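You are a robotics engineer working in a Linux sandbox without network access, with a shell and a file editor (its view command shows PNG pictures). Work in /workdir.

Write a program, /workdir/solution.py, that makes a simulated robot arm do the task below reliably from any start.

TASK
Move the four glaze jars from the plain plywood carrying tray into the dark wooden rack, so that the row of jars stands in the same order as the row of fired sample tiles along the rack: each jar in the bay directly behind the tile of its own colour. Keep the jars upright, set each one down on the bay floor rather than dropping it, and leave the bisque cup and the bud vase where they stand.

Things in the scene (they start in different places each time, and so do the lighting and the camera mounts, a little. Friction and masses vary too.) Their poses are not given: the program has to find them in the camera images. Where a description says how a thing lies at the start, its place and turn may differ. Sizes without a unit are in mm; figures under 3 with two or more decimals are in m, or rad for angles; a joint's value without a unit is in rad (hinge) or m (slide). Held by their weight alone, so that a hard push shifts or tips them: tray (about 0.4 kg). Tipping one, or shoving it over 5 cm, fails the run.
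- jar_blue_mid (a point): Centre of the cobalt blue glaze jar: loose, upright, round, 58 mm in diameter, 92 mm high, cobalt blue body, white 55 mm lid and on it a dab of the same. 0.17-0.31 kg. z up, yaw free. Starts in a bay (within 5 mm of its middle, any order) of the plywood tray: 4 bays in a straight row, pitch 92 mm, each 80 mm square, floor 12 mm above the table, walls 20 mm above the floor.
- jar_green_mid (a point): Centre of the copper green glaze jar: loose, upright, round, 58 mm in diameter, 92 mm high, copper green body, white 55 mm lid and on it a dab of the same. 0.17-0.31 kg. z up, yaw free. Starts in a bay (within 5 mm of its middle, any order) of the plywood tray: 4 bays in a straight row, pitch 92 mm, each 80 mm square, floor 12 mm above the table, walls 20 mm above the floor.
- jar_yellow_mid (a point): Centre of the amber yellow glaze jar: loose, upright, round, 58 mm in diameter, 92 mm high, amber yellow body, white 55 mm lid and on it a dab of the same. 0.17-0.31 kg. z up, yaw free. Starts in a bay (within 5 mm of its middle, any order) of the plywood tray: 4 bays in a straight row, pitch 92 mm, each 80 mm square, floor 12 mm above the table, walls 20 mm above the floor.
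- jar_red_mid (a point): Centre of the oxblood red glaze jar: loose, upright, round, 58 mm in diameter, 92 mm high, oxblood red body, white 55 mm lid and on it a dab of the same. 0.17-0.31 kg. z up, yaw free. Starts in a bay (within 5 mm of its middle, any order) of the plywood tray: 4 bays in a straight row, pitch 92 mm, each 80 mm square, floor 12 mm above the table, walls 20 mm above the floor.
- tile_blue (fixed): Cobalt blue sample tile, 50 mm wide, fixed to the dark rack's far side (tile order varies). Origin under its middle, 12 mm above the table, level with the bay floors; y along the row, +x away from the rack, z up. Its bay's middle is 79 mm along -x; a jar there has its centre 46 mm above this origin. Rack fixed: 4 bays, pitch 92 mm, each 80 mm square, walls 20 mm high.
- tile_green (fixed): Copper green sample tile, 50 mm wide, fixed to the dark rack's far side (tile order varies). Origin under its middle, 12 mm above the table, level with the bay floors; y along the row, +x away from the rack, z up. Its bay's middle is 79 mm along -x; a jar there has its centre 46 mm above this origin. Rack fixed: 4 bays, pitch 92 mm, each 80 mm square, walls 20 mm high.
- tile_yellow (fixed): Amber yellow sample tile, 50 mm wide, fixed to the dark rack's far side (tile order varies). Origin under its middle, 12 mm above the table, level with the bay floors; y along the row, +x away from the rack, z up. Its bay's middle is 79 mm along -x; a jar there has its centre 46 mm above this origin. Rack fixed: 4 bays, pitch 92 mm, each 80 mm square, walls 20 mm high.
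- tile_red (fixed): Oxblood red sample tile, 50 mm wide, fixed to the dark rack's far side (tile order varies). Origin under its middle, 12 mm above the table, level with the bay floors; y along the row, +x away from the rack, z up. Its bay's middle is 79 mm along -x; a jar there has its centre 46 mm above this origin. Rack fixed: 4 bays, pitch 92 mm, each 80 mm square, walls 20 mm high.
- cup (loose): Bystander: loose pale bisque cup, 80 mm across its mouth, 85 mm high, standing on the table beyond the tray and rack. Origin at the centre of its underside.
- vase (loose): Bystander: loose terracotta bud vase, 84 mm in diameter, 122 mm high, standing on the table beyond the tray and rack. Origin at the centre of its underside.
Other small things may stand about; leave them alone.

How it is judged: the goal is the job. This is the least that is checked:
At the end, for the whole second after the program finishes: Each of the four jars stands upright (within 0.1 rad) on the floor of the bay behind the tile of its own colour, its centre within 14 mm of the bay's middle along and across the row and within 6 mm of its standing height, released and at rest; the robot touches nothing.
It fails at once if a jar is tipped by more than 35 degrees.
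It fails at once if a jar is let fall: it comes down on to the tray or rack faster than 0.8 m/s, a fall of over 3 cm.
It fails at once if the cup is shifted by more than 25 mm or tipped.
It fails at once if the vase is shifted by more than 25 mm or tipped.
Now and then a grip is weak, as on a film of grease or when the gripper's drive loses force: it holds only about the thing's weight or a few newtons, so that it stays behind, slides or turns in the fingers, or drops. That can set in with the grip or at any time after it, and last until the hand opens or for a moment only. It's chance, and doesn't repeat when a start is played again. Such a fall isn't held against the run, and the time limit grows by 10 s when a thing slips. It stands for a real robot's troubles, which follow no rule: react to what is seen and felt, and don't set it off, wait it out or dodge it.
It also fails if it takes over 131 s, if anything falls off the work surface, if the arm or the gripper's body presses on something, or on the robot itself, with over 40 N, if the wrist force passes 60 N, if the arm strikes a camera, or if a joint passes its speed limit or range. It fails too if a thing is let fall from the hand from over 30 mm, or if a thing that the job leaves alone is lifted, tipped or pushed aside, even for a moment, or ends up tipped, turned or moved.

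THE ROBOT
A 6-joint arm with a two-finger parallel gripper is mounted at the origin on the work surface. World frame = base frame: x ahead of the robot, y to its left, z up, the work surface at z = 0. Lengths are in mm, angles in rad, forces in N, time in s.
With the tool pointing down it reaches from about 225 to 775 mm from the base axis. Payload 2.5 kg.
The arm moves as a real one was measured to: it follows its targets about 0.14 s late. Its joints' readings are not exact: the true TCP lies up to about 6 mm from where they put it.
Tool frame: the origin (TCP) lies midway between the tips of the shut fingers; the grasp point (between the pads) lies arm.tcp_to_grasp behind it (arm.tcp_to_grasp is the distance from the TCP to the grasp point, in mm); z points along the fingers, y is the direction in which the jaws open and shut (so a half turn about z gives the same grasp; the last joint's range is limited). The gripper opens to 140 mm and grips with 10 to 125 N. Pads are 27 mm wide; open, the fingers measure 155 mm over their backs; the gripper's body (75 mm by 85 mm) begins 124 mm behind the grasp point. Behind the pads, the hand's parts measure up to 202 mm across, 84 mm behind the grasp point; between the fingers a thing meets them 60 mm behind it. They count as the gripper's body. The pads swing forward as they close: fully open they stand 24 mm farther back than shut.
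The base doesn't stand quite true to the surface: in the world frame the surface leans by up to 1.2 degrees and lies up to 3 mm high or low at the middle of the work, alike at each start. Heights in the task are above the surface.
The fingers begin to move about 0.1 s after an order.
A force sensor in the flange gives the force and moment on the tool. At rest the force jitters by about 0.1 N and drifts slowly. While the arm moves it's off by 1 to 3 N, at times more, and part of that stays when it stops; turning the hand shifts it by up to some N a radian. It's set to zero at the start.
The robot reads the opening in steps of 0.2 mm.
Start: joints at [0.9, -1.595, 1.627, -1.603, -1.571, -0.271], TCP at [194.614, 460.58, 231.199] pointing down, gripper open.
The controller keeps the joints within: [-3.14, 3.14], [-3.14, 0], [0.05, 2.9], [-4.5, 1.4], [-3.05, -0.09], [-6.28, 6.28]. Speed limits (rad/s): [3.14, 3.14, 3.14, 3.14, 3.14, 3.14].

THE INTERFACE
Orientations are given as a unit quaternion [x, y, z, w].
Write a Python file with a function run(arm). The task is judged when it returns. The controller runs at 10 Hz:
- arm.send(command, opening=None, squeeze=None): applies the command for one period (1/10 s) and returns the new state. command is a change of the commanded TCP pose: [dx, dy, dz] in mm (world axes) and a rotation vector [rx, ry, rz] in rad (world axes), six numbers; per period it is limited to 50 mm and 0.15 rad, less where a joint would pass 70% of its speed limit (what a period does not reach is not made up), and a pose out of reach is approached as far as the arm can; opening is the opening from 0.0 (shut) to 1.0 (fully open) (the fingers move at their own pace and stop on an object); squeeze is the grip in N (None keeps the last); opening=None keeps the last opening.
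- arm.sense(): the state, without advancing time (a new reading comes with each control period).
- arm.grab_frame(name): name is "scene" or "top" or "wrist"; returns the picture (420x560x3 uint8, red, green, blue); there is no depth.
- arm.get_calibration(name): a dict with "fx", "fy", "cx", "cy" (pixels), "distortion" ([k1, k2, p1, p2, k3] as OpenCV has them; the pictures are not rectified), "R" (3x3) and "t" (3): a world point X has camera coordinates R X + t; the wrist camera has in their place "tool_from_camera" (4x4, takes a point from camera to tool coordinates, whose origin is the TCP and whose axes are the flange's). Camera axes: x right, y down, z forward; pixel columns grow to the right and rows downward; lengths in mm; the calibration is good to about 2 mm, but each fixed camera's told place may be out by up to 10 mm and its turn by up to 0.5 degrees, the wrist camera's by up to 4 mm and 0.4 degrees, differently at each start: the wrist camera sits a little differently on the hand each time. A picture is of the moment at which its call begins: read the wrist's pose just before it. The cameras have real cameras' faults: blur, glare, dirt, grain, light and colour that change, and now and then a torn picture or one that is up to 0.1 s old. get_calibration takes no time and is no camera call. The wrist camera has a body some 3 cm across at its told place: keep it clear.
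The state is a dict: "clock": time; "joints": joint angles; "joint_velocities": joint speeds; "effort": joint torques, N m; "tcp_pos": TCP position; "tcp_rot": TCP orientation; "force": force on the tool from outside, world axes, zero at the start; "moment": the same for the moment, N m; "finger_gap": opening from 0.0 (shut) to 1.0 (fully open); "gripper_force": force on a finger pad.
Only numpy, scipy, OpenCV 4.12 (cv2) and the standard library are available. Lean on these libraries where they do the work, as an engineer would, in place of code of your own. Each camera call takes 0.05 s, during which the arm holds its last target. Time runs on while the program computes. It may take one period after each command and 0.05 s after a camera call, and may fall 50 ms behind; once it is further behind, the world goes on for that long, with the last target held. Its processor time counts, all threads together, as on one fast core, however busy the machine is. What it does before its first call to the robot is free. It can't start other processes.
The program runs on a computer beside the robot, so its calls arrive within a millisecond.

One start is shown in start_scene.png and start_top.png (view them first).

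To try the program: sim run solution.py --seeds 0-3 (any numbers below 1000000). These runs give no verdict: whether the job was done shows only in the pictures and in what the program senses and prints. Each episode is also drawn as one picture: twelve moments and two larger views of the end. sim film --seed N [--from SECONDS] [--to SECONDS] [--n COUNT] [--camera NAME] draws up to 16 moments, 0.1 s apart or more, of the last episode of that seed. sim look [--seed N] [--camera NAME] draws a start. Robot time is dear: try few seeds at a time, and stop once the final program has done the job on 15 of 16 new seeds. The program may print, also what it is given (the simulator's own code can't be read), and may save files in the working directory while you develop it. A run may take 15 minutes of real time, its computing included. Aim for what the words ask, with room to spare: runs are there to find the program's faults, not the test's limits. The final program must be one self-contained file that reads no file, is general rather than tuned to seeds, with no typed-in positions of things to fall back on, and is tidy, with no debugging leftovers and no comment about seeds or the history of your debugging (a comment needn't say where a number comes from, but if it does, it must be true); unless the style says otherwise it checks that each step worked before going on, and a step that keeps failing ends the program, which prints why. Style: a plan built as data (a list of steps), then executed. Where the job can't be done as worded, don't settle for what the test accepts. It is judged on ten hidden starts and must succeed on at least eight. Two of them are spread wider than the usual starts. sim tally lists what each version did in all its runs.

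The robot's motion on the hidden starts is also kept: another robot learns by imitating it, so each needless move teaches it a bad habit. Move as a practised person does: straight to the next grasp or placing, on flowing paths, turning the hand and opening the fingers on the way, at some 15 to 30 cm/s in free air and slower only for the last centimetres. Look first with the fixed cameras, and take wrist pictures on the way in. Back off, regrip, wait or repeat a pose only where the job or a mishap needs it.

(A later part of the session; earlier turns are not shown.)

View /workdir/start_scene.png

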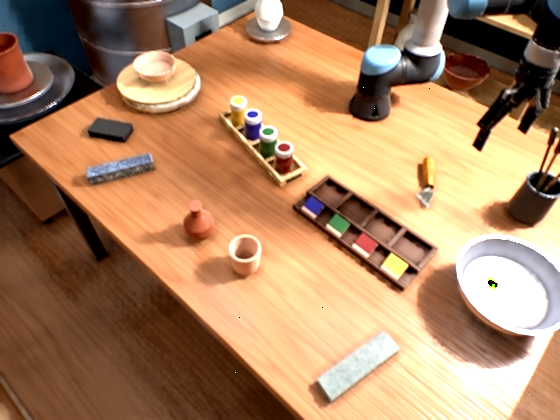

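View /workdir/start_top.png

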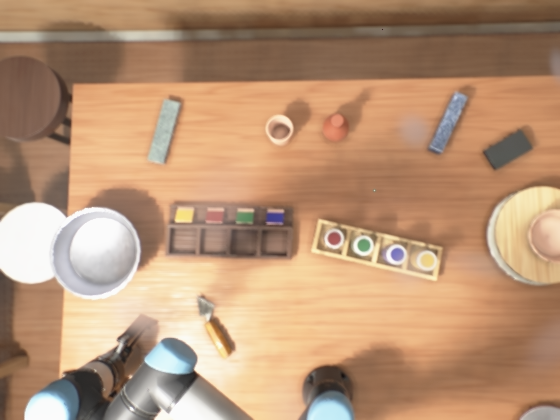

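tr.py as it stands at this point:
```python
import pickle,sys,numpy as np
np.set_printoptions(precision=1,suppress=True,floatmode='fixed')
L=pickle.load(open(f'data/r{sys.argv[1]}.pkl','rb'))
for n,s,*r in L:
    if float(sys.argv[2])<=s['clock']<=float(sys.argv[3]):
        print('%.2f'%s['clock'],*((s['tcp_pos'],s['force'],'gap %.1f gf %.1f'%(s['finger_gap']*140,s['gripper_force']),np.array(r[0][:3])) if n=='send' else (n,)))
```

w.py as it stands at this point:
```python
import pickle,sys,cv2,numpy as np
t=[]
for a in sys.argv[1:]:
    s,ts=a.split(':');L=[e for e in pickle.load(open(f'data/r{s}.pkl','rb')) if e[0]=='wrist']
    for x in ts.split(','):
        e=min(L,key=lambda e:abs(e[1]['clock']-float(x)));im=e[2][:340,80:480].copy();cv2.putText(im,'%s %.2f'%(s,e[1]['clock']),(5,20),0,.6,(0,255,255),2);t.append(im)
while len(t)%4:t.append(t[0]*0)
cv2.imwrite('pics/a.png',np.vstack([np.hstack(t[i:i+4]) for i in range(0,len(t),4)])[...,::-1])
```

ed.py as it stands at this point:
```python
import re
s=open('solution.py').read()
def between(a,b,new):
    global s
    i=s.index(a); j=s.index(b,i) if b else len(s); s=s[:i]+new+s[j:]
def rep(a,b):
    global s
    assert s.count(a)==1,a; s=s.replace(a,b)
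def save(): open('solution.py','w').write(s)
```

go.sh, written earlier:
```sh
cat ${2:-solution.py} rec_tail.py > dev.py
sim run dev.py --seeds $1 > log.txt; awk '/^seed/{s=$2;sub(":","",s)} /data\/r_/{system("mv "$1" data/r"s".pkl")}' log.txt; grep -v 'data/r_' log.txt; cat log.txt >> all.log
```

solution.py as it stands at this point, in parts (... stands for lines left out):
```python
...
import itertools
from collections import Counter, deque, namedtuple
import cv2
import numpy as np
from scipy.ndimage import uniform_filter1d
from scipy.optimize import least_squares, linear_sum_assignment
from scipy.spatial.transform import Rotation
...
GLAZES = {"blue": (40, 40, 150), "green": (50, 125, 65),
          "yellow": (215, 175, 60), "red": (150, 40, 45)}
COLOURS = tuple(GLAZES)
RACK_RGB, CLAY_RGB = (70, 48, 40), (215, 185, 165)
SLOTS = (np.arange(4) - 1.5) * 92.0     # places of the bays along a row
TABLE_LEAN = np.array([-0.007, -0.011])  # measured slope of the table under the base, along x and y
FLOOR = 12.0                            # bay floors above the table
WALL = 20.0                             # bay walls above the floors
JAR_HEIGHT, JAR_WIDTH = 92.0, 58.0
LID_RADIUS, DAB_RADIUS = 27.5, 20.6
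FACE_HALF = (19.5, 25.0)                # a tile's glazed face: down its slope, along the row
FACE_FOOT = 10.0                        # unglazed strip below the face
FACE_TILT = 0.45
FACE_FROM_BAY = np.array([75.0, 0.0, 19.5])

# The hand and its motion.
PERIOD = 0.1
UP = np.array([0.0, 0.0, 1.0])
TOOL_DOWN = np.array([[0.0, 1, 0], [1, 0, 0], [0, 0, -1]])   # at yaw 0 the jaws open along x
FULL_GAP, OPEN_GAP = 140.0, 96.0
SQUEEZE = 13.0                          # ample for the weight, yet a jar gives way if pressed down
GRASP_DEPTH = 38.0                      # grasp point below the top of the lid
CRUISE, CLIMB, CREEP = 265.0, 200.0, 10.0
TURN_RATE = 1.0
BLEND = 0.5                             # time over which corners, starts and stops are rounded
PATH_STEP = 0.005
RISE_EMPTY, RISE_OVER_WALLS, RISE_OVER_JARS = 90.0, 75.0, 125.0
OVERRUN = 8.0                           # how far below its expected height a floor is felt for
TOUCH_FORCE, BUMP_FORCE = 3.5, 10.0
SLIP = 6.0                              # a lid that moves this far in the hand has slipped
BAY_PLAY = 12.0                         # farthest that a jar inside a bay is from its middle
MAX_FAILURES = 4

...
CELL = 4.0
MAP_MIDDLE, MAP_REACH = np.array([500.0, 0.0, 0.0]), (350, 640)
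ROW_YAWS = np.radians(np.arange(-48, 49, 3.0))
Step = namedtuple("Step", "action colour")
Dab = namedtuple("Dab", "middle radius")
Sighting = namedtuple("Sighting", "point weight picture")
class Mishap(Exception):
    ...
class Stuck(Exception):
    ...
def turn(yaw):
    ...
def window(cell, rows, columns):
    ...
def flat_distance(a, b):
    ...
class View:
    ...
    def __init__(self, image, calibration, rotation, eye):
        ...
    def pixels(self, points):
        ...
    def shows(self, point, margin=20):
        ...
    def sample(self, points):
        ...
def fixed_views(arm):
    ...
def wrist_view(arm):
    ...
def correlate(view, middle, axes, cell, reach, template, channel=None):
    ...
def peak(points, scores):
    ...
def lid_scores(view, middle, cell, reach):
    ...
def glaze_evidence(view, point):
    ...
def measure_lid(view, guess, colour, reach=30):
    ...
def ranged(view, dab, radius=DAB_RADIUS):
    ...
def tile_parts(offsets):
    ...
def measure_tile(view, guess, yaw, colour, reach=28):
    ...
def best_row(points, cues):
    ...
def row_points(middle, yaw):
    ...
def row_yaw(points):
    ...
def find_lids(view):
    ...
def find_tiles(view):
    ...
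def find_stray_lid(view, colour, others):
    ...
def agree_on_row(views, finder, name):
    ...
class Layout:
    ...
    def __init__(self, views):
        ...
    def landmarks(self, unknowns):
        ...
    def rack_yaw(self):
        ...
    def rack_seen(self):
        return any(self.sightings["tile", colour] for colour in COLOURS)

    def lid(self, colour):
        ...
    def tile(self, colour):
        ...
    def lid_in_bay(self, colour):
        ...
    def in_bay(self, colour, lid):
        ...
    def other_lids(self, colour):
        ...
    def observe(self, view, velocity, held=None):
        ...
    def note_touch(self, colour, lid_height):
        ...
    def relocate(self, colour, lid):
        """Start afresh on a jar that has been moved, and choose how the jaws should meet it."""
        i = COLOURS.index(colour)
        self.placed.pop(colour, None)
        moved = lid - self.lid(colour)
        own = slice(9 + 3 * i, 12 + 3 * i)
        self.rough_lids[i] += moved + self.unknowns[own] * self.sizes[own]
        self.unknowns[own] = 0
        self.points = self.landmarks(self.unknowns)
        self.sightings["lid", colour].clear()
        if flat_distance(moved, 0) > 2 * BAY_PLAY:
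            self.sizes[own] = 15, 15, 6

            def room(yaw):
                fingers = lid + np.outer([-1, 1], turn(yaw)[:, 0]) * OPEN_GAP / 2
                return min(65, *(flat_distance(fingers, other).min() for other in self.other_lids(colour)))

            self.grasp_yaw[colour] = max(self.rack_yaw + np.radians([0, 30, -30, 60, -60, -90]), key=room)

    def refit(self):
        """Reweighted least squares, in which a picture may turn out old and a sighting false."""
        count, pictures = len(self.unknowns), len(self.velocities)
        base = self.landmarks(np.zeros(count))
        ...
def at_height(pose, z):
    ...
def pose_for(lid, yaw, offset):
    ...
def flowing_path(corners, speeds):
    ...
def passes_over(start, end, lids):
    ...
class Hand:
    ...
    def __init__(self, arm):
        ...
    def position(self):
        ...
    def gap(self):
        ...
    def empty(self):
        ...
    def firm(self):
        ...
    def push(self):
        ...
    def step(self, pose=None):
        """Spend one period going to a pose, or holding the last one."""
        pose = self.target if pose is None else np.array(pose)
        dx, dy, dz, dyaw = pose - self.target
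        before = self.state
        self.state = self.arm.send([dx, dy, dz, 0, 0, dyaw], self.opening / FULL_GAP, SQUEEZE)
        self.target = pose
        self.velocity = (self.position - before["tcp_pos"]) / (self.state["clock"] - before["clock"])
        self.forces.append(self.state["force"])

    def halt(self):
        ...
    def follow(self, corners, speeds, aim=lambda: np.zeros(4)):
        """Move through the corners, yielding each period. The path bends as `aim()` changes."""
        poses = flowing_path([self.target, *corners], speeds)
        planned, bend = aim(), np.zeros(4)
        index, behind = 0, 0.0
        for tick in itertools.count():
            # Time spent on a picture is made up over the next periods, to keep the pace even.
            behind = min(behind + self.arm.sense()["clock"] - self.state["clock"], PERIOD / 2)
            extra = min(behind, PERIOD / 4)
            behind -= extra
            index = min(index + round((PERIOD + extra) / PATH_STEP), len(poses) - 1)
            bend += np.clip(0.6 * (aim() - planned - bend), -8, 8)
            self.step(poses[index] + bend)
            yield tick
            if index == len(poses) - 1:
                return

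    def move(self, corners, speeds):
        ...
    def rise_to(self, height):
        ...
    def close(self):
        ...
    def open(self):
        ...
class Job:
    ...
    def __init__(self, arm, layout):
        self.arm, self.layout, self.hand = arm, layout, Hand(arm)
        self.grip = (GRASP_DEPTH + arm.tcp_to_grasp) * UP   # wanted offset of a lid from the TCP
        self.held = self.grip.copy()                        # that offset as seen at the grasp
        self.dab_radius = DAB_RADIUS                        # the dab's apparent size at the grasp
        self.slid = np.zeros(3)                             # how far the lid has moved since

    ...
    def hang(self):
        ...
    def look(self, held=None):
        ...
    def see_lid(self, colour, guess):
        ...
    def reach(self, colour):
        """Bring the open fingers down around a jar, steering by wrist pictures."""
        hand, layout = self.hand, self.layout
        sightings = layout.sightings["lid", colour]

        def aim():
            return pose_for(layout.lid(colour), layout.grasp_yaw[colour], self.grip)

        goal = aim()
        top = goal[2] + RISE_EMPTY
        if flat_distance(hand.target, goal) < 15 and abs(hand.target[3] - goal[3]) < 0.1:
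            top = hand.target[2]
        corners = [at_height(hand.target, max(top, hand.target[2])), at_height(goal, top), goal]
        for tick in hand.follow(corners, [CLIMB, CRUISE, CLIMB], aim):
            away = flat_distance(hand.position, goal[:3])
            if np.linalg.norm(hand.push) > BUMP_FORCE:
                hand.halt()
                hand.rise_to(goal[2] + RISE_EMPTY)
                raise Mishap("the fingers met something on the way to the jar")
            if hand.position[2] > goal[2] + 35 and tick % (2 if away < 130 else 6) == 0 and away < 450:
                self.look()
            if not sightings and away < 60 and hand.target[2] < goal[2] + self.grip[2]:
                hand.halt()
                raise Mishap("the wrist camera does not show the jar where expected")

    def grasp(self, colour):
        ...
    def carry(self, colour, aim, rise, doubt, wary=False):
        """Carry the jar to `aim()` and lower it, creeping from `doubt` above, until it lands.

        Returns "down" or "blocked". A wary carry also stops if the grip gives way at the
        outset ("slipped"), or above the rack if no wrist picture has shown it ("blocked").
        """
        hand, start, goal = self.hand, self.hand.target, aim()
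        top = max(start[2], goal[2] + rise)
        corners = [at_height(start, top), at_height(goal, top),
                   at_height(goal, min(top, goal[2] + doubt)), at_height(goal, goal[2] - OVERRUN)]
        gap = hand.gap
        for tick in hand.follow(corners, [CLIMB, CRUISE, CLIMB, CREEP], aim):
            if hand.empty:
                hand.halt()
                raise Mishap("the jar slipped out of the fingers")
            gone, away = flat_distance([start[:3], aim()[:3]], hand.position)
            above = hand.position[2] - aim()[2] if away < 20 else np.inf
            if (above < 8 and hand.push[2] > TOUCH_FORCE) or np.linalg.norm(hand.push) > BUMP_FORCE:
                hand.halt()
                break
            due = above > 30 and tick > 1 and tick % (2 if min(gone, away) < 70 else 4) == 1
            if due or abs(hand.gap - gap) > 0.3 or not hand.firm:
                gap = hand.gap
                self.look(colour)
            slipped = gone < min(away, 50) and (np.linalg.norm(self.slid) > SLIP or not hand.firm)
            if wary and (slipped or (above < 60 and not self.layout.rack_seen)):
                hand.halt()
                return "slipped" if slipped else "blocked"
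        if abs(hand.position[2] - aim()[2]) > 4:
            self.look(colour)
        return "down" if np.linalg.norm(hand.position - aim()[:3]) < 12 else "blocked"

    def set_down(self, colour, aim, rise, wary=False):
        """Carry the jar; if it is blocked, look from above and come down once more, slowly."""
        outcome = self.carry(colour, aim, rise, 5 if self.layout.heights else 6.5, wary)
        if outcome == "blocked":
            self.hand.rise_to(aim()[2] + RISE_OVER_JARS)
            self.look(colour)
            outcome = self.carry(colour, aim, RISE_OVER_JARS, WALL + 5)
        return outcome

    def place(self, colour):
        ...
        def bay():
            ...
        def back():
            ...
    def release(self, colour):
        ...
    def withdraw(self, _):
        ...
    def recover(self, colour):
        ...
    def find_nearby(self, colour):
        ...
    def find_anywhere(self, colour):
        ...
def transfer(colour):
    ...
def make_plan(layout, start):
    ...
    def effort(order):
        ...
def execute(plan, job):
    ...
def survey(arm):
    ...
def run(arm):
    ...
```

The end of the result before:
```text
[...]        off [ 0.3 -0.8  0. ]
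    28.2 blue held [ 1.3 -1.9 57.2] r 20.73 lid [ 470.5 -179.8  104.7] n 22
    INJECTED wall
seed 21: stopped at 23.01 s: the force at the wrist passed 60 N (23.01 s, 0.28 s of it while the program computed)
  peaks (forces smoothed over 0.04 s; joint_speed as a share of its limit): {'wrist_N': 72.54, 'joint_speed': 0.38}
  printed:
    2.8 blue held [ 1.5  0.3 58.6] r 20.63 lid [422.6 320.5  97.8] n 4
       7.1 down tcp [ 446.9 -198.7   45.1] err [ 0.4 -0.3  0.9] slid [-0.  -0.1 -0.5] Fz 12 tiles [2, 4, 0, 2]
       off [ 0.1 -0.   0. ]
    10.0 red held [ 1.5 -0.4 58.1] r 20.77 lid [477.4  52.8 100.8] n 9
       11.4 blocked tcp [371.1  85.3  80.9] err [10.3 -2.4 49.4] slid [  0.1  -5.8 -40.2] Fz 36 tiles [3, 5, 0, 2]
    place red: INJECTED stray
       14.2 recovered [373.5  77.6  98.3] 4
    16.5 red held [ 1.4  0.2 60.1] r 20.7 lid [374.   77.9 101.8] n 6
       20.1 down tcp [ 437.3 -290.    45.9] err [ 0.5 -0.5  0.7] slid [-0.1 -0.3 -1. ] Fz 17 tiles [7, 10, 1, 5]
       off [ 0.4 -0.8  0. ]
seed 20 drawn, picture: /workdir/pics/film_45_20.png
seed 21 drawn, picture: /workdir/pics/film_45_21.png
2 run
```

```bash
cd /workdir; python3 tr.py 21 10 11.7; echo; python3 tr.py 21 21.6 24; echo; python3 tr.py 20 30.2 31; python3 w.py 21:10.9,11.1,11.3,11.5,22,22.3,22.6,22.9; sim film --seed 21 --from 21.8 --to 23.1 --n 8 --camera scene
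```

View /workdir/pics/a.png

```text
10.03 [476.0  52.7  42.7] [-1.3  1.0  4.3] gap 57.3 gf 13.5 [0.0 0.0 0.0]
10.03 wrist
10.18 [475.7  52.7  42.8] [-0.2  0.1 -0.9] gap 56.9 gf 13.7 [ 0.0 -0.0  3.0]
10.18 wrist
10.32 [475.7  52.8  45.9] [ 0.4  0.6 -1.9] gap 56.9 gf 13.2 [0.0 0.0 9.2]
10.43 [475.6  52.8  53.1] [ 0.1  0.7 -2.0] gap 56.6 gf 13.2 [-0.7  0.2 14.9]
10.53 [474.8  53.1  65.2] [ 0.8 -0.3 -2.0] gap 56.4 gf 13.1 [-5.2  1.6 12.8]
10.53 wrist
10.68 [469.5  54.7  81.5] [ 1.8  0.0 -1.2] gap 53.6 gf 13.1 [-13.6   4.1  14.1]
10.68 wrist
10.82 [456.3  58.8  94.8] [ 3.1 -0.5 -3.1] gap 53.4 gf 15.5 [-21.5   6.6   8.0]
10.82 wrist
10.97 [435.6  65.0 103.2] [ 3.1 -0.6 -2.6] gap 53.4 gf 15.5 [-27.9   8.5   0.8]
11.07 [414.6  71.3 104.3] [ 1.4 -1.4 -0.9] gap 53.4 gf 15.6 [-23.0   7.0  -6.8]
11.07 wrist
11.22 [387.5  79.8  98.3] [ 1.8  0.8 -1.4] gap 53.4 gf 15.6 [-15.1   4.6 -13.1]
11.32 [374.6  83.6  88.3] [-1.0 -6.3 23.1] gap 53.4 gf 18.1 [ -7.2   2.2 -16.9]
11.43 [371.1  85.3  80.9] [ 9.5  0.9 36.5] gap 53.4 gf 22.1 [13.1 -3.9 19.6]
11.43 wrist
11.57 [372.9  84.1  85.8] [ 0.0  0.8 -2.1] gap 53.4 gf 18.8 [0.0 0.0 0.0]
11.68 [374.3  83.7  87.7] [-0.1  0.5  0.0] gap 75.7 gf 0.0 [0.0 0.0 0.0]

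21.68 [ 442.2 -137.4  134.1] [-0.6  0.3 -0.5] gap 96.0 gf 0.0 [ 0.8 26.5  0.0]
21.68 wrist
21.82 [ 443.1 -104.2  134.1] [-0.3 -1.5 -0.2] gap 96.0 gf 0.0 [ 1.0 33.1 -0.0]
21.93 [444.1 -77.7 134.0] [ 0.3 -0.9 -0.4] gap 96.0 gf 0.0 [ 1.0 33.1 -0.0]
22.02 [445.1 -47.2 134.1] [-0.6  1.0  0.3] gap 96.0 gf 0.0 [ 0.8 26.5 -0.0]
22.12 [445.9 -18.9 134.0] [-0.8 -1.0  0.4] gap 96.0 gf 0.0 [ 0.8 26.5 -0.0]
22.23 [446.6   8.0 134.0] [-1.0  0.6 -0.5] gap 96.0 gf 0.0 [ 0.8 26.5 -0.0]
22.32 [447.4  34.6 134.0] [-0.1 -0.0 -0.5] gap 96.0 gf 0.0 [ 0.8 26.5 -0.0]
22.32 wrist
22.48 [448.2  67.6 133.9] [ 0.0 -2.2 -0.1] gap 96.0 gf 0.0 [ 1.0 31.5 -1.2]
22.57 [449.2  92.0 132.4] [0.3 0.2 0.9] gap 96.0 gf 0.0 [ 0.7 23.8 -7.1]
22.57 wrist
22.73 [449.9 121.3 125.5] [0.1 0.3 0.5] gap 96.0 gf 0.0 [  0.5  15.5 -13.3]
22.82 [450.4 134.8 115.0] [0.0 0.0 1.3] gap 96.0 gf 0.0 [  0.2   7.2 -19.6]
22.82 wrist
22.98 [450.4 145.8  94.2] [-0.7  0.8  1.5] gap 96.0 gf 0.0 [  0.0   0.6 -21.3]

30.28 [444.5 168.5 110.2] [-1.2  0.3 -0.4] gap 57.3 gf 13.3 [ -0.9  12.1 -10.8]
30.28 wrist
30.43 [442.9 186.0  98.1] [-2.0 -0.8  0.0] gap 57.3 gf 13.3 [ -0.6   7.7 -17.4]
30.53 [442.6 192.8  85.1] [-2.1  0.0 -1.4] gap 57.3 gf 13.3 [ -0.1   0.8 -16.9]
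30.53 wrist
30.68 [441.9 196.2  65.9] [-1.8 -0.6 -0.5] gap 57.3 gf 13.3 [ -0.1   0.0 -11.6]
30.78 [444.5 196.8  58.7] [-8.5 -3.3 76.9] gap 57.6 gf 44.9 [-0.0  0.0 -5.6]
picture: /workdir/pics/part_0_21.png
```

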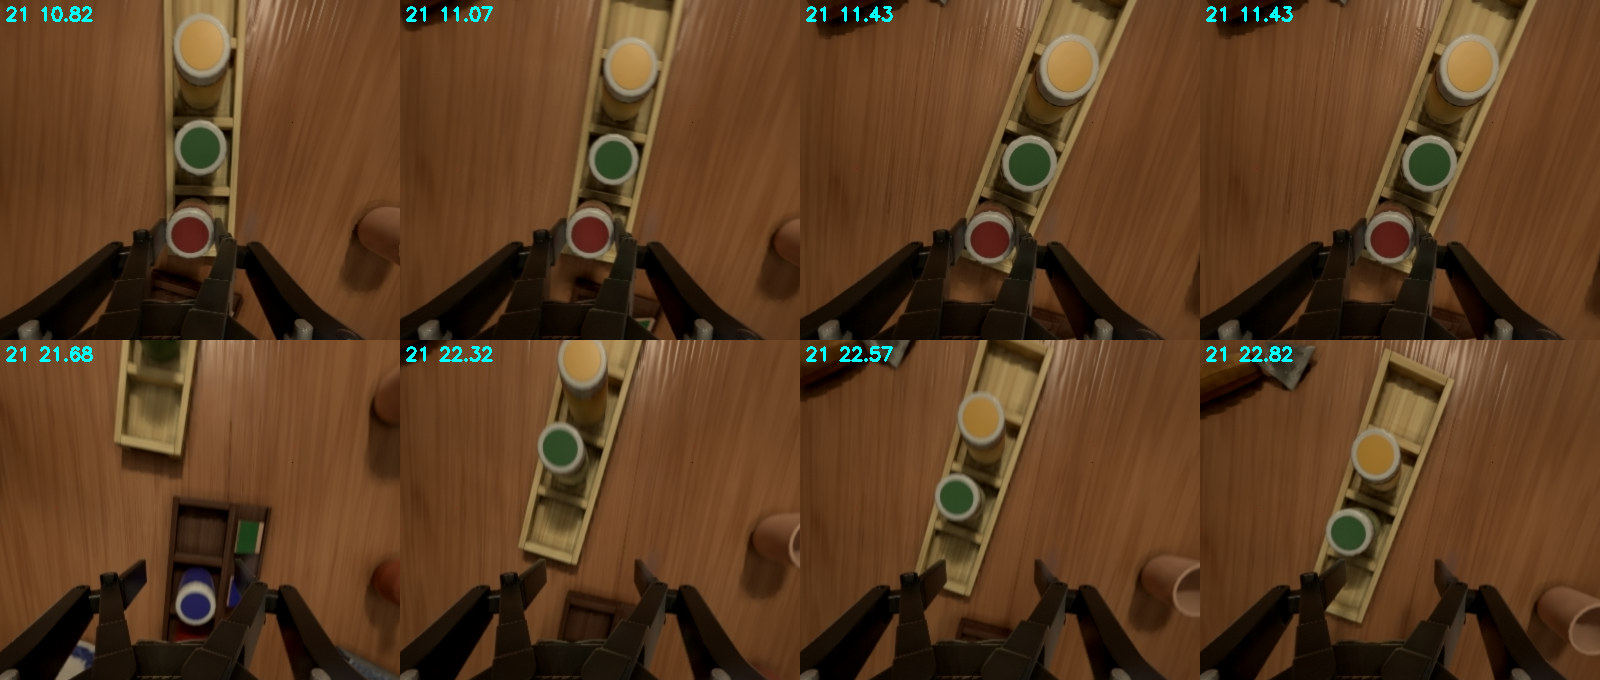

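```bash
cd /workdir; cat > e4.py <<'E'
from ed import *
between('SQUEEZE =','GRASP_DEPTH','SQUEEZE = 15.0\n')
rep('90.0, 75.0, 125.0','90.0, 85.0, 125.0')
rep('return any(self.sightings["tile", colour] for colour in COLOURS)','''return sum(len(self.sightings["tile", colour]) for colour in COLOURS) >= 2

    def confirmed(self, colour, since):
        """Whether a picture, from this one on, has shown the jar where the layout has it."""
        return any(picture >= since and flat_distance(point, self.lid(colour)) < 9
                   for point, _, picture in self.sightings["lid", colour])''')
rep('''            self.grasp_yaw[colour] = max(self.rack_yaw + np.radians([0, 30, -30, 60, -60, -90]), key=room)''',
'''            yaws = self.grasp_yaw[colour] + np.radians([0, 30, -30, 60, -60, -90])
            self.grasp_yaw[colour] = max(yaws, key=room)''')
rep('''        sightings = layout.sightings["lid", colour]
''','''        latest_picture = len(layout.velocities) - 1
''')
between('            if hand.position[2] > goal[2] + 35','                hand.halt()\n                raise Mishap("the wrist','''            due = away < 450 and hand.position[2] > goal[2] + 35 and tick % (2 if away < 130 else 6) == 0
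            entering = away < 60 and hand.target[2] < goal[2] + self.grip[2] + 10
            if due or (entering and not layout.confirmed(colour, latest_picture)):
                self.look()
            if entering and not layout.confirmed(colour, latest_picture):
''')
between('        pose = self.target if','        self.velocity = (','''        change = np.zeros(4) if pose is None else pose - self.target
        change /= max(1, np.linalg.norm(change[:3]) / MAX_STEP, abs(change[3]) / MAX_TURN)
        before = self.state
        self.state = self.arm.send([*change[:3], 0, 0, change[3]], self.opening / FULL_GAP, SQUEEZE)
        self.target = self.target + change
''')
rep('UP = np.array','MAX_STEP, MAX_TURN = 48.0, 0.14         # per period\nUP = np.array')
rep('''            bend += np.clip(0.6 * (aim() - planned - bend), -8, 8)
''','''            wanted = aim() - planned
            bend += np.clip(0.6 * (wanted - bend), -8, 8)
            bend[2] = max(bend[2], wanted[2] - 2)   # height is gained at once, as when a jar sags
''')
rep('''outset ("slipped"), or above the rack if no wrist picture has shown it ("blocked").''','''outset ("slipped"), or above the bay if the jar might miss it ("blocked").''')
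rep('''            if wary and (slipped or (above < 60 and not self.layout.rack_seen)):
''','''            unsure = above < 55 and (flat_distance(self.slid, 0) > SLIP / 2 or not self.layout.rack_seen)
            if wary and (slipped or unsure):
''')
rep('''            self.hand.rise_to(aim()[2] + RISE_OVER_JARS)
            self.look(colour)
            outcome = self.carry(colour, aim, RISE_OVER_JARS, WALL + 5)''','''            rise = 2 * WALL if flat_distance(self.hand.target, aim()) < 20 else RISE_OVER_JARS
            self.hand.rise_to(aim()[2] + rise)
            self.look(colour)
            outcome = self.carry(colour, aim, rise, WALL + 5)''')
save()
E
grep -c "def confirmed" solution.py; python3 e4.py
cat solution.py > inj.py; cat >> inj.py <<'E'

_place=Job.place; _n=[0]
def place(s,c):
    _n[0]+=1; h=s.hand
    if _n[0]==2:   # jar stays behind
        h.open(); h.rise_to(h.target[2]+70); h.close(); print('INJECTED left behind')
    if _n[0]==4:
        real=s.carry
        def once(col,aim,*a):
            del s.carry
            real(col,lambda:aim()+[0,0,55,0],a[0]-55,*a[1:]); return 'blocked'
        s.carry=once; print('INJECTED unsure')
    return _place(s,c)
Job.place=place
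_reach=Job.reach; _m=[0]
def reach(s,c):
    _m[0]+=1
    if _m[0]==5:
        s.layout.relocate(c,s.layout.lid(c)+[50,0,0]); print('INJECTED moved jar')
    return _reach(s,c)
Job.reach=reach
E
sh go.sh 21 inj.py; sh go.sh 100-107
```

```text
0
seed 21: ran (40.03 s, 0.18 s of it while the program computed)
  peaks (forces smoothed over 0.04 s; joint_speed as a share of its limit): {'wrist_N': 16.98, 'joint_speed': 0.38}
  printed:
    2.7 blue held [ 1.5  0.3 58.6] r 20.64 lid [422.6 320.6  98. ] n 4
       7.0 down tcp [ 446.7 -198.9   45.3] err [ 0.3 -0.2  0.8] slid [-0.  -0.3 -0.7] Fz 10 tiles [2, 4, 0, 2]
       off [0.  0.1 0. ]
    9.9 red held [ 1.5 -0.4 57.8] r 20.73 lid [476.9  52.8 101. ] n 9
    INJECTED left behind
    place red: the jar slipped out of the fingers
       12.1 recovered [477.7  53.1 100.9] 4
    13.5 red held [ 1.5 -0.2 57.4] r 20.7 lid [477.7  53.1 101.4] n 4
       17.0 down tcp [ 437.5 -289.9   48.5] err [ 0.5 -0.5  0.6] slid [-0.1 -0.3 -0.9] Fz 16 tiles [7, 10, 1, 5]
       off [ 0.2 -0.5  0. ]
    20.7 green held [ 1.5 -1.7 56.8] r 20.64 lid [451.9 148.5 100.7] n 20
    INJECTED unsure
       24.1 down tcp [ 455.6 -104.8   93. ] err [-0.1  0.1 -7.8] slid [ 0. -0. -0.] Fz -2 tiles [9, 14, 1, 6]
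       27.1 down tcp [ 456.1 -105.2   46.7] err [ 0.5 -0.3  1.1] slid [0.  0.  0.1] Fz 15 tiles [9, 16, 1, 7]
       off [ 0.2 -0.   0. ]
    INJECTED moved jar
    reach yellow: the wrist camera does not show the jar where expected
       30.9 recovered [433.8 237.1  97.9] 4
    33.1 yellow held [ 1.5 -0.5 60.7] r 20.66 lid [433.6 236.6 100.6] n 6
       37.5 down tcp [ 428.  -381.    47.6] err [ 0.3 -0.4  2. ] slid [ 0.  -0.2 -0.5] Fz 13 tiles [15, 22, 3, 11]
       off [ 0.1 -0.5  0. ]
    Done: all four jars stand behind their tiles.
seed 21 drawn, picture: /workdir/pics/film_46_21.png
1 run
seed 100: ran (30.44 s, 0.24 s of it while the program computed)
  peaks (forces smoothed over 0.04 s; joint_speed as a share of its limit): {'wrist_N': 18.37, 'joint_speed': 0.29}
  printed:
    2.7 yellow held [ 1.1  0.4 58.1] r 20.73 lid [446.9 424.6  97. ] n 6
       6.5 down tcp [513.3   3.8  42.9] err [ 0.5 -0.1  1.9] slid [-0.  -0.   0.1] Fz 14 tiles [1, 0, 3, 3]
       off [ 0.7 -0.5  0. ]
    9.1 red held [ 0.9 -2.4 57.8] r 20.67 lid [470.2 144.4  99.3] n 10
       12.7 down tcp [ 530.8 -176.5   44.9] err [ 0.5 -0.4 -0.4] slid [-0.  0. -0.] Fz 17 tiles [7, 1, 8, 8]
       off [ 0.5 -0.1  0. ]
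    16.7 blue held [ 1.  -2.3 57.3] r 20.59 lid [456.4 330.5  98.1] n 13
       20.5 down tcp [522.2 -84.4  45.1] err [ 0.4 -0.2  0.3] slid [-0.  -0.  -0.1] Fz 14 tiles [12, 4, 14, 9]
       off [ 0.3 -0.1  0. ]
    23.8 green held [ 0.9 -1.9 57. ] r 20.72 lid [460.1 240.5  98.4] n 22
       28.0 down tcp [ 539.  -268.2   49.7] err [ 0.2 -0.2  0.2] slid [-0.2  0.2 -2.6] Fz 10 tiles [20, 8, 21, 15]
       off [0.3 0.3 0. ]
    Done: all four jars stand behind their tiles.
seed 101: ran (33.4 s, 0.15 s of it while the program computed)
  peaks (forces smoothed over 0.04 s; joint_speed as a share of its limit): {'wrist_N': 21.91, 'joint_speed': 0.35}
  printed:
    3.9 red held [ 1.6  1.  59.2] r 20.65 lid [505.5 -44.8 102.7] n 3
       7.8 down tcp [542.1 396.3  38.2] err [ 0.3  0.2 -3.1] slid [-0.  -0.2 -0.7] Fz 12 tiles [11, 6, 10, 4]
       off [-0.3 -0.5  0. ]
    11.9 green held [ 1.6  0.4 57.7] r 20.67 lid [ 524.6 -134.2  103.5] n 5
       15.5 down tcp [539.2 305.   40.5] err [ 0.3  0.1 -0.8] slid [-0.  -0.1 -0.4] Fz 13 tiles [17, 12, 19, 8]
       off [ 0.2 -0.2  0. ]
    19.6 yellow held [ 1.6  0.2 57.6] r 20.68 lid [ 550.9 -224.9  105.2] n 4
       22.8 down tcp [532.1 121.1  43.1] err [ 0.5 -0.  -0. ] slid [0.1 0.1 0.1] Fz 20 tiles [23, 16, 27, 9]
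       off [ 0.5 -0.2  0. ]
    26.5 blue held [ 1.5 -0.1 56.6] r 20.6 lid [ 574.9 -320.6  104.7] n 4
       30.9 down tcp [535.6 213.2  41.4] err [ 0.1 -0.  -1.8] slid [-0.  -0.1 -0.4] Fz 8 tiles [30, 21, 33, 12]
       off [-0.   0.2  0. ]
    Done: all four jars stand behind their tiles.
seed 102: ran (32.77 s, 0.12 s of it while the program computed)
  peaks (forces smoothed over 0.04 s; joint_speed as a share of its limit): {'wrist_N': 17.62, 'joint_speed': 0.36}
  printed:
    2.7 blue held [ 0.8  0.1 57. ] r 20.62 lid [460.9 385.6  93.4] n 7
       7.8 down tcp [ 488.  -311.1   44.5] err [ 0.4 -0.3 -0. ] slid [-0.  -0.1 -0.5] Fz 13 tiles [4, 4, 6, 1]
       off [0.2 0.1 0. ]
    11.5 yellow held [ 0.8 -0.3 57.5] r 20.7 lid [532.5 124.2  96.4] n 8
       14.0 down tcp [ 485.7 -126.2   43.7] err [-0.1  0.   1.9] slid [-0.  -0.2 -0.4] Fz 2 tiles [5, 6, 9, 1]
       off [0.  0.5 0. ]
    17.7 green held [ 0.9 -1.3 57.1] r 20.58 lid [490.7 309.4  95.1] n 10
       21.9 down tcp [ 486.9 -217.7   44.2] err [ 0.5 -0.4  0.6] slid [ 0.  -0.1 -0.3] Fz 16 tiles [6, 10, 13, 2]
       off [ 0.3 -0.1  0. ]
    25.6 red held [ 0.8 -1.4 56.9] r 20.65 lid [507.3 218.2  95.2] n 20
       30.2 down tcp [ 488.5 -401.4   46.2] err [ 0.3 -0.3  0. ] slid [-0.  -0.1 -0.5] Fz 10 tiles [10, 15, 18, 5]
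       off [0.1 0.1 0. ]
    Done: all four jars stand behind their tiles.
seed 103: ran (38.56 s, 0.21 s of it while the program computed)
  peaks (forces smoothed over 0.04 s; joint_speed as a share of its limit): {'wrist_N': 23.54, 'joint_speed': 0.34}
  printed:
    4.1 blue held [ 3.   0.6 57.8] r 20.78 lid [ 483.3 -109.2  101.2] n 5
       8.3 down tcp [392.7 406.8  37.8] err [ 0.5  0.4 -2.6] slid [-0.  -0.2 -0.6] Fz 16 tiles [5, 7, 4, 8]
       off [ 0.2 -0.4  0. ]
    12.7 red held [ 3.   0.4 58.3] r 20.7 lid [ 490.2 -202.5  103.1] n 4
       13.4 slipped tcp [ 486.5 -198.    97.6] err [  84.  -328.6   34.7] slid [ -0.2  -1.1 -22.6] Fz 3 tiles [5, 9, 5, 11]
       14.6 down tcp [ 487.5 -203.3   66. ] err [ 0.3 -0.3 -1.2] slid [ -0.2  -1.1 -22.6] Fz 19 tiles [5, 9, 5, 11]
    place red: slipped, so the jar was set back
       14.8 recovered [ 490.8 -203.9  103.1] 4
    15.9 red held [ 3.   0.1 57.1] r 20.63 lid [ 490.9 -203.9  103.5] n 2
       19.0 down tcp [402.5 131.6  42.5] err [0.6 0.  0.6] slid [-0.  -0.1 -0.1] Fz 21 tiles [5, 13, 8, 16]
       off [ 0.6 -0.4  0. ]
    22.7 green held [ 3.   0.2 57.5] r 20.65 lid [ 484.1 -288.6  104.7] n 3
       26.8 down tcp [399.7 224.   41. ] err [0.7 0.2 0.3] slid [-0.  -0.  -0.1] Fz 22 tiles [9, 20, 13, 21]
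       off [ 0.8 -0.4  0. ]
    31.2 yellow held [ 3.   0.2 57.7] r 20.71 lid [ 486.9 -381.5  106.3] n 4
       36.0 down tcp [396.7 316.1  40.2] err [0.6 0.3 0.5] slid [-0.1 -0.1 -0.3] Fz 18 tiles [13, 22, 18, 25]
       off [ 0.7 -0.5  0. ]
    Done: all four jars stand behind their tiles.
seed 104: ran (31.89 s, 0.49 s of it while the program computed)
  peaks (forces smoothed over 0.04 s; joint_speed as a share of its limit): {'wrist_N': 20.36, 'joint_speed': 0.32}
  printed:
    3.1 green held [ 0.2  0.  58.4] r 20.66 lid [535.8 329.   97.7] n 6
       7.8 down tcp [ 478.8 -313.3   47.5] err [ 0.1 -0.1  1.4] slid [-0.1 -0.2 -0.6] Fz 8 tiles [7, 5, 0, 7]
       off [0.3 0.1 0. ]
    11.3 red held [ 0.1 -1.1 58.1] r 20.68 lid [459.4  70.3 101.2] n 9
       13.9 down tcp [ 484.1 -128.2   45.2] err [ 0.5 -0.3 -0.4] slid [-0.  -0.2 -0.6] Fz 18 tiles [9, 10, 1, 11]
       off [ 0.5 -0.4  0. ]
    17.3 blue held [ 0.2 -2.5 57.2] r 20.57 lid [512.6 243.4  99.5] n 13
       21.3 down tcp [ 481.  -218.7   47.9] err [ 0.2 -0.2  0.2] slid [-0.1 -0.4 -1. ] Fz 12 tiles [16, 12, 2, 19]
       off [ 0.2 -0.4  0. ]
    24.8 yellow held [ 0.2 -1.6 57.1] r 20.72 lid [484.2 161.1 100.2] n 23
       29.3 down tcp [ 476.  -403.9   50.3] err [ 0.3 -0.4  0.6] slid [-0.1 -0.2 -0.6] Fz 13 tiles [22, 18, 7, 27]
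       off [ 0.4 -0.5  0. ]
    Done: all four jars stand behind their tiles.
seed 105: ran (35.63 s, 0.68 s of it while the program computed)
  peaks (forces smoothed over 0.04 s; joint_speed as a share of its limit): {'wrist_N': 21.4, 'joint_speed': 0.26}
  printed:
    2.8 blue held [ 4.7  0.4 59. ] r 20.83 lid [444.9 375.8  97.9] n 6
       7.3 down tcp [ 432.8 -196.8   45.5] err [ 0.3 -0.3  1. ] slid [-0.  -0.2 -0.6] Fz 15 tiles [4, 4, 1, 5]
       off [ 0.4 -0.1  0. ]
    10.9 green held [ 4.8 -0.3 57.9] r 20.78 lid [429.5 197.4 100.8] n 8
       11.4 slipped tcp [425.2 198.   62.8] err [ -6.8 301.6   7. ] slid [ -0.1   1.1 -10.7] Fz 5 tiles [5, 5, 1, 8]
       13.0 down tcp [424.8 197.9  37.3] err [0.  0.  0.1] slid [-0.   1.2  5.5] Fz 1 tiles [5, 5, 1, 8]
    place green: slipped, so the jar was set back
       13.2 recovered [429.8 198.6 101.5] 4
    14.3 green held [ 4.9  0.1 56.9] r 20.65 lid [429.9 198.8 101.6] n 2
       17.3 down tcp [ 432.1 -104.1   48.2] err [ 0.2 -0.1  1.6] slid [-0.  -0.2 -0.6] Fz 16 tiles [7, 8, 1, 13]
       off [ 0.1 -0.6  0. ]
    21.5 red held [ 4.9 -0.9 57. ] r 20.7 lid [453.7 470.7  98.3] n 14
       25.5 down tcp [431.8 -11.   46.5] err [ 0.4 -0.1  0.1] slid [-0.1 -0.4 -0.8] Fz 20 tiles [9, 10, 1, 17]
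       off [ 0.3 -0.2  0. ]
    28.7 yellow held [ 4.9 -0.4 56.7] r 20.71 lid [437.4 287.6 101.1] n 33
       33.2 down tcp [ 432.4 -287.8   51.3] err [ 0.3 -0.3  1.8] slid [-0.1 -0.4 -1. ] Fz 17 tiles [13, 15, 3, 22]
       off [ 0.4 -0.6  0. ]
    Done: all four jars stand behind their tiles.
seed 106: ran (38.07 s, 0.67 s of it while the program computed)
  peaks (forces smoothed over 0.04 s; joint_speed as a share of its limit): {'wrist_N': 14.98, 'joint_speed': 0.37}
  printed:
    4.2 green held [ 1.6  0.8 59.1] r 20.69 lid [483.5 -96.5 103.7] n 4
       7.7 down tcp [565.7 240.7  40.1] err [ 0.3  0.1 -1.8] slid [-0.1 -0.3 -0.8] Fz 13 tiles [12, 11, 7, 11]
       off [-0.4 -0.3  0. ]
    11.4 blue held [ 1.7  0.1 57.5] r 20.68 lid [ 517.3 -186.1  104.1] n 4
       12.1 slipped tcp [ 516.5 -187.    81. ] err [ -41.9 -336.9   16.1] slid [ -0.4  -0.4 -22.7] Fz 5 tiles [16, 14, 9, 17]
       13.4 down tcp [ 515.9 -186.8   61.2] err [ 0.1 -0.  -0.2] slid [ -0.2   0.2 -15. ] Fz 2 tiles [16, 14, 9, 20]
    place blue: slipped, so the jar was set back
       13.7 recovered [ 517.5 -185.8  104.1] 4
    14.8 blue held [ 1.6  0.  56.9] r 20.63 lid [ 517.5 -185.8  104.3] n 2
       17.8 down tcp [558.4 150.1  44. ] err [-0.   0.   0.1] slid [-0.  -0.3 -0.7] Fz 3 tiles [21, 17, 11, 28]
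       off [0. 0. 0.]
    21.5 red held [ 1.7  0.1 57.9] r 20.7 lid [ 551.1 -269.2  105.5] n 4
       24.6 down tcp [551.   58.4  43.3] err [ 0.2 -0.  -0.9] slid [-0.  -0.3 -0.8] Fz 10 tiles [26, 21, 12, 36]
       off [-0.4 -0.1  0. ]
    28.4 yellow held [ 1.6  0.1 58. ] r 20.76 lid [ 582.4 -356.7  106.9] n 4
       29.1 slipped tcp [ 581.4 -358.2   87.6] err [   7.9 -691.7   23.4] slid [ -0.4  -1.9 -24.6] Fz 3 tiles [28, 22, 12, 38]
       29.4 down tcp [ 580.7 -357.6   73.3] err [-0.1  0.1  0.1] slid [ -0.4  -1.9 -24.6] Fz 11 tiles [28, 22, 12, 38]
    place yellow: slipped, so the jar was set back
       29.6 recovered [ 582.7 -357.9  106.8] 4
    30.6 yellow held [ 1.6  0.  57.2] r 20.67 lid [ 582.7 -357.8  107.4] n 2
       35.5 down tcp [573.4 333.6  41.7] err [0.1 0.  0.5] slid [ 0.  -0.2 -0.7] Fz 8 tiles [33, 26, 17, 40]
       off [-0.2 -0.6  0. ]
    Done: all four jars stand behind their tiles.
seed 107: ran (31.37 s, 0.47 s of it while the program computed)
  peaks (forces smoothed over 0.04 s; joint_speed as a share of its limit): {'wrist_N': 19.5, 'joint_speed': 0.29}
  printed:
    3.2 yellow held [ 2.2 -1.  58.2] r 20.77 lid [539.6 333.7  93.5] n 6
       7.5 down tcp [ 529.9 -172.2   41.2] err [ 0.4 -0.3  0.8] slid [-0.1 -0.2 -0.6] Fz 18 tiles [0, 1, 4, 4]
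       off [ 0.5 -0.5  0. ]
    10.6 blue held [ 2.1 -1.  58.5] r 20.76 lid [472.6  69.5  98. ] n 9
       14.3 down tcp [ 550.3 -354.9   44.5] err [ 0.2 -0.2  1.8] slid [-0.  -0.1 -0.4] Fz 12 tiles [3, 6, 8, 13]
       off [ 0.6 -0.4  0. ]
    18.6 red held [ 2.1 -3.3 57.2] r 20.63 lid [510.  253.4  96. ] n 16
       22.0 down tcp [519.8 -78.3  42.5] err [ 0.4 -0.2  0.6] slid [-0.  -0.2 -0.6] Fz 17 tiles [3, 9, 8, 18]
       off [ 0.6 -0.5  0. ]
    25.0 green held [ 2.1 -1.9 57. ] r 20.71 lid [488.3 157.6  97.5] n 24
       28.8 down tcp [ 540.1 -262.6   45.4] err [ 0.3 -0.2  0.5] slid [-0.  -0.2 -0.7] Fz 13 tiles [4, 12, 13, 23]
       off [ 0.6 -0.4  0. ]
    Done: all four jars stand behind their tiles.
seed 100 drawn, picture: /workdir/pics/film_54_100.png
seed 101 drawn, picture: /workdir/pics/film_54_101.png
seed 102 drawn, picture: /workdir/pics/film_54_102.png
seed 103 drawn, picture: /workdir/pics/film_54_103.png
seed 104 drawn, picture: /workdir/pics/film_54_104.png
seed 105 drawn, picture: /workdir/pics/film_54_105.png
seed 106 drawn, picture: /workdir/pics/film_54_106.png
seed 107 drawn, picture: /workdir/pics/film_54_107.png
8 run
```

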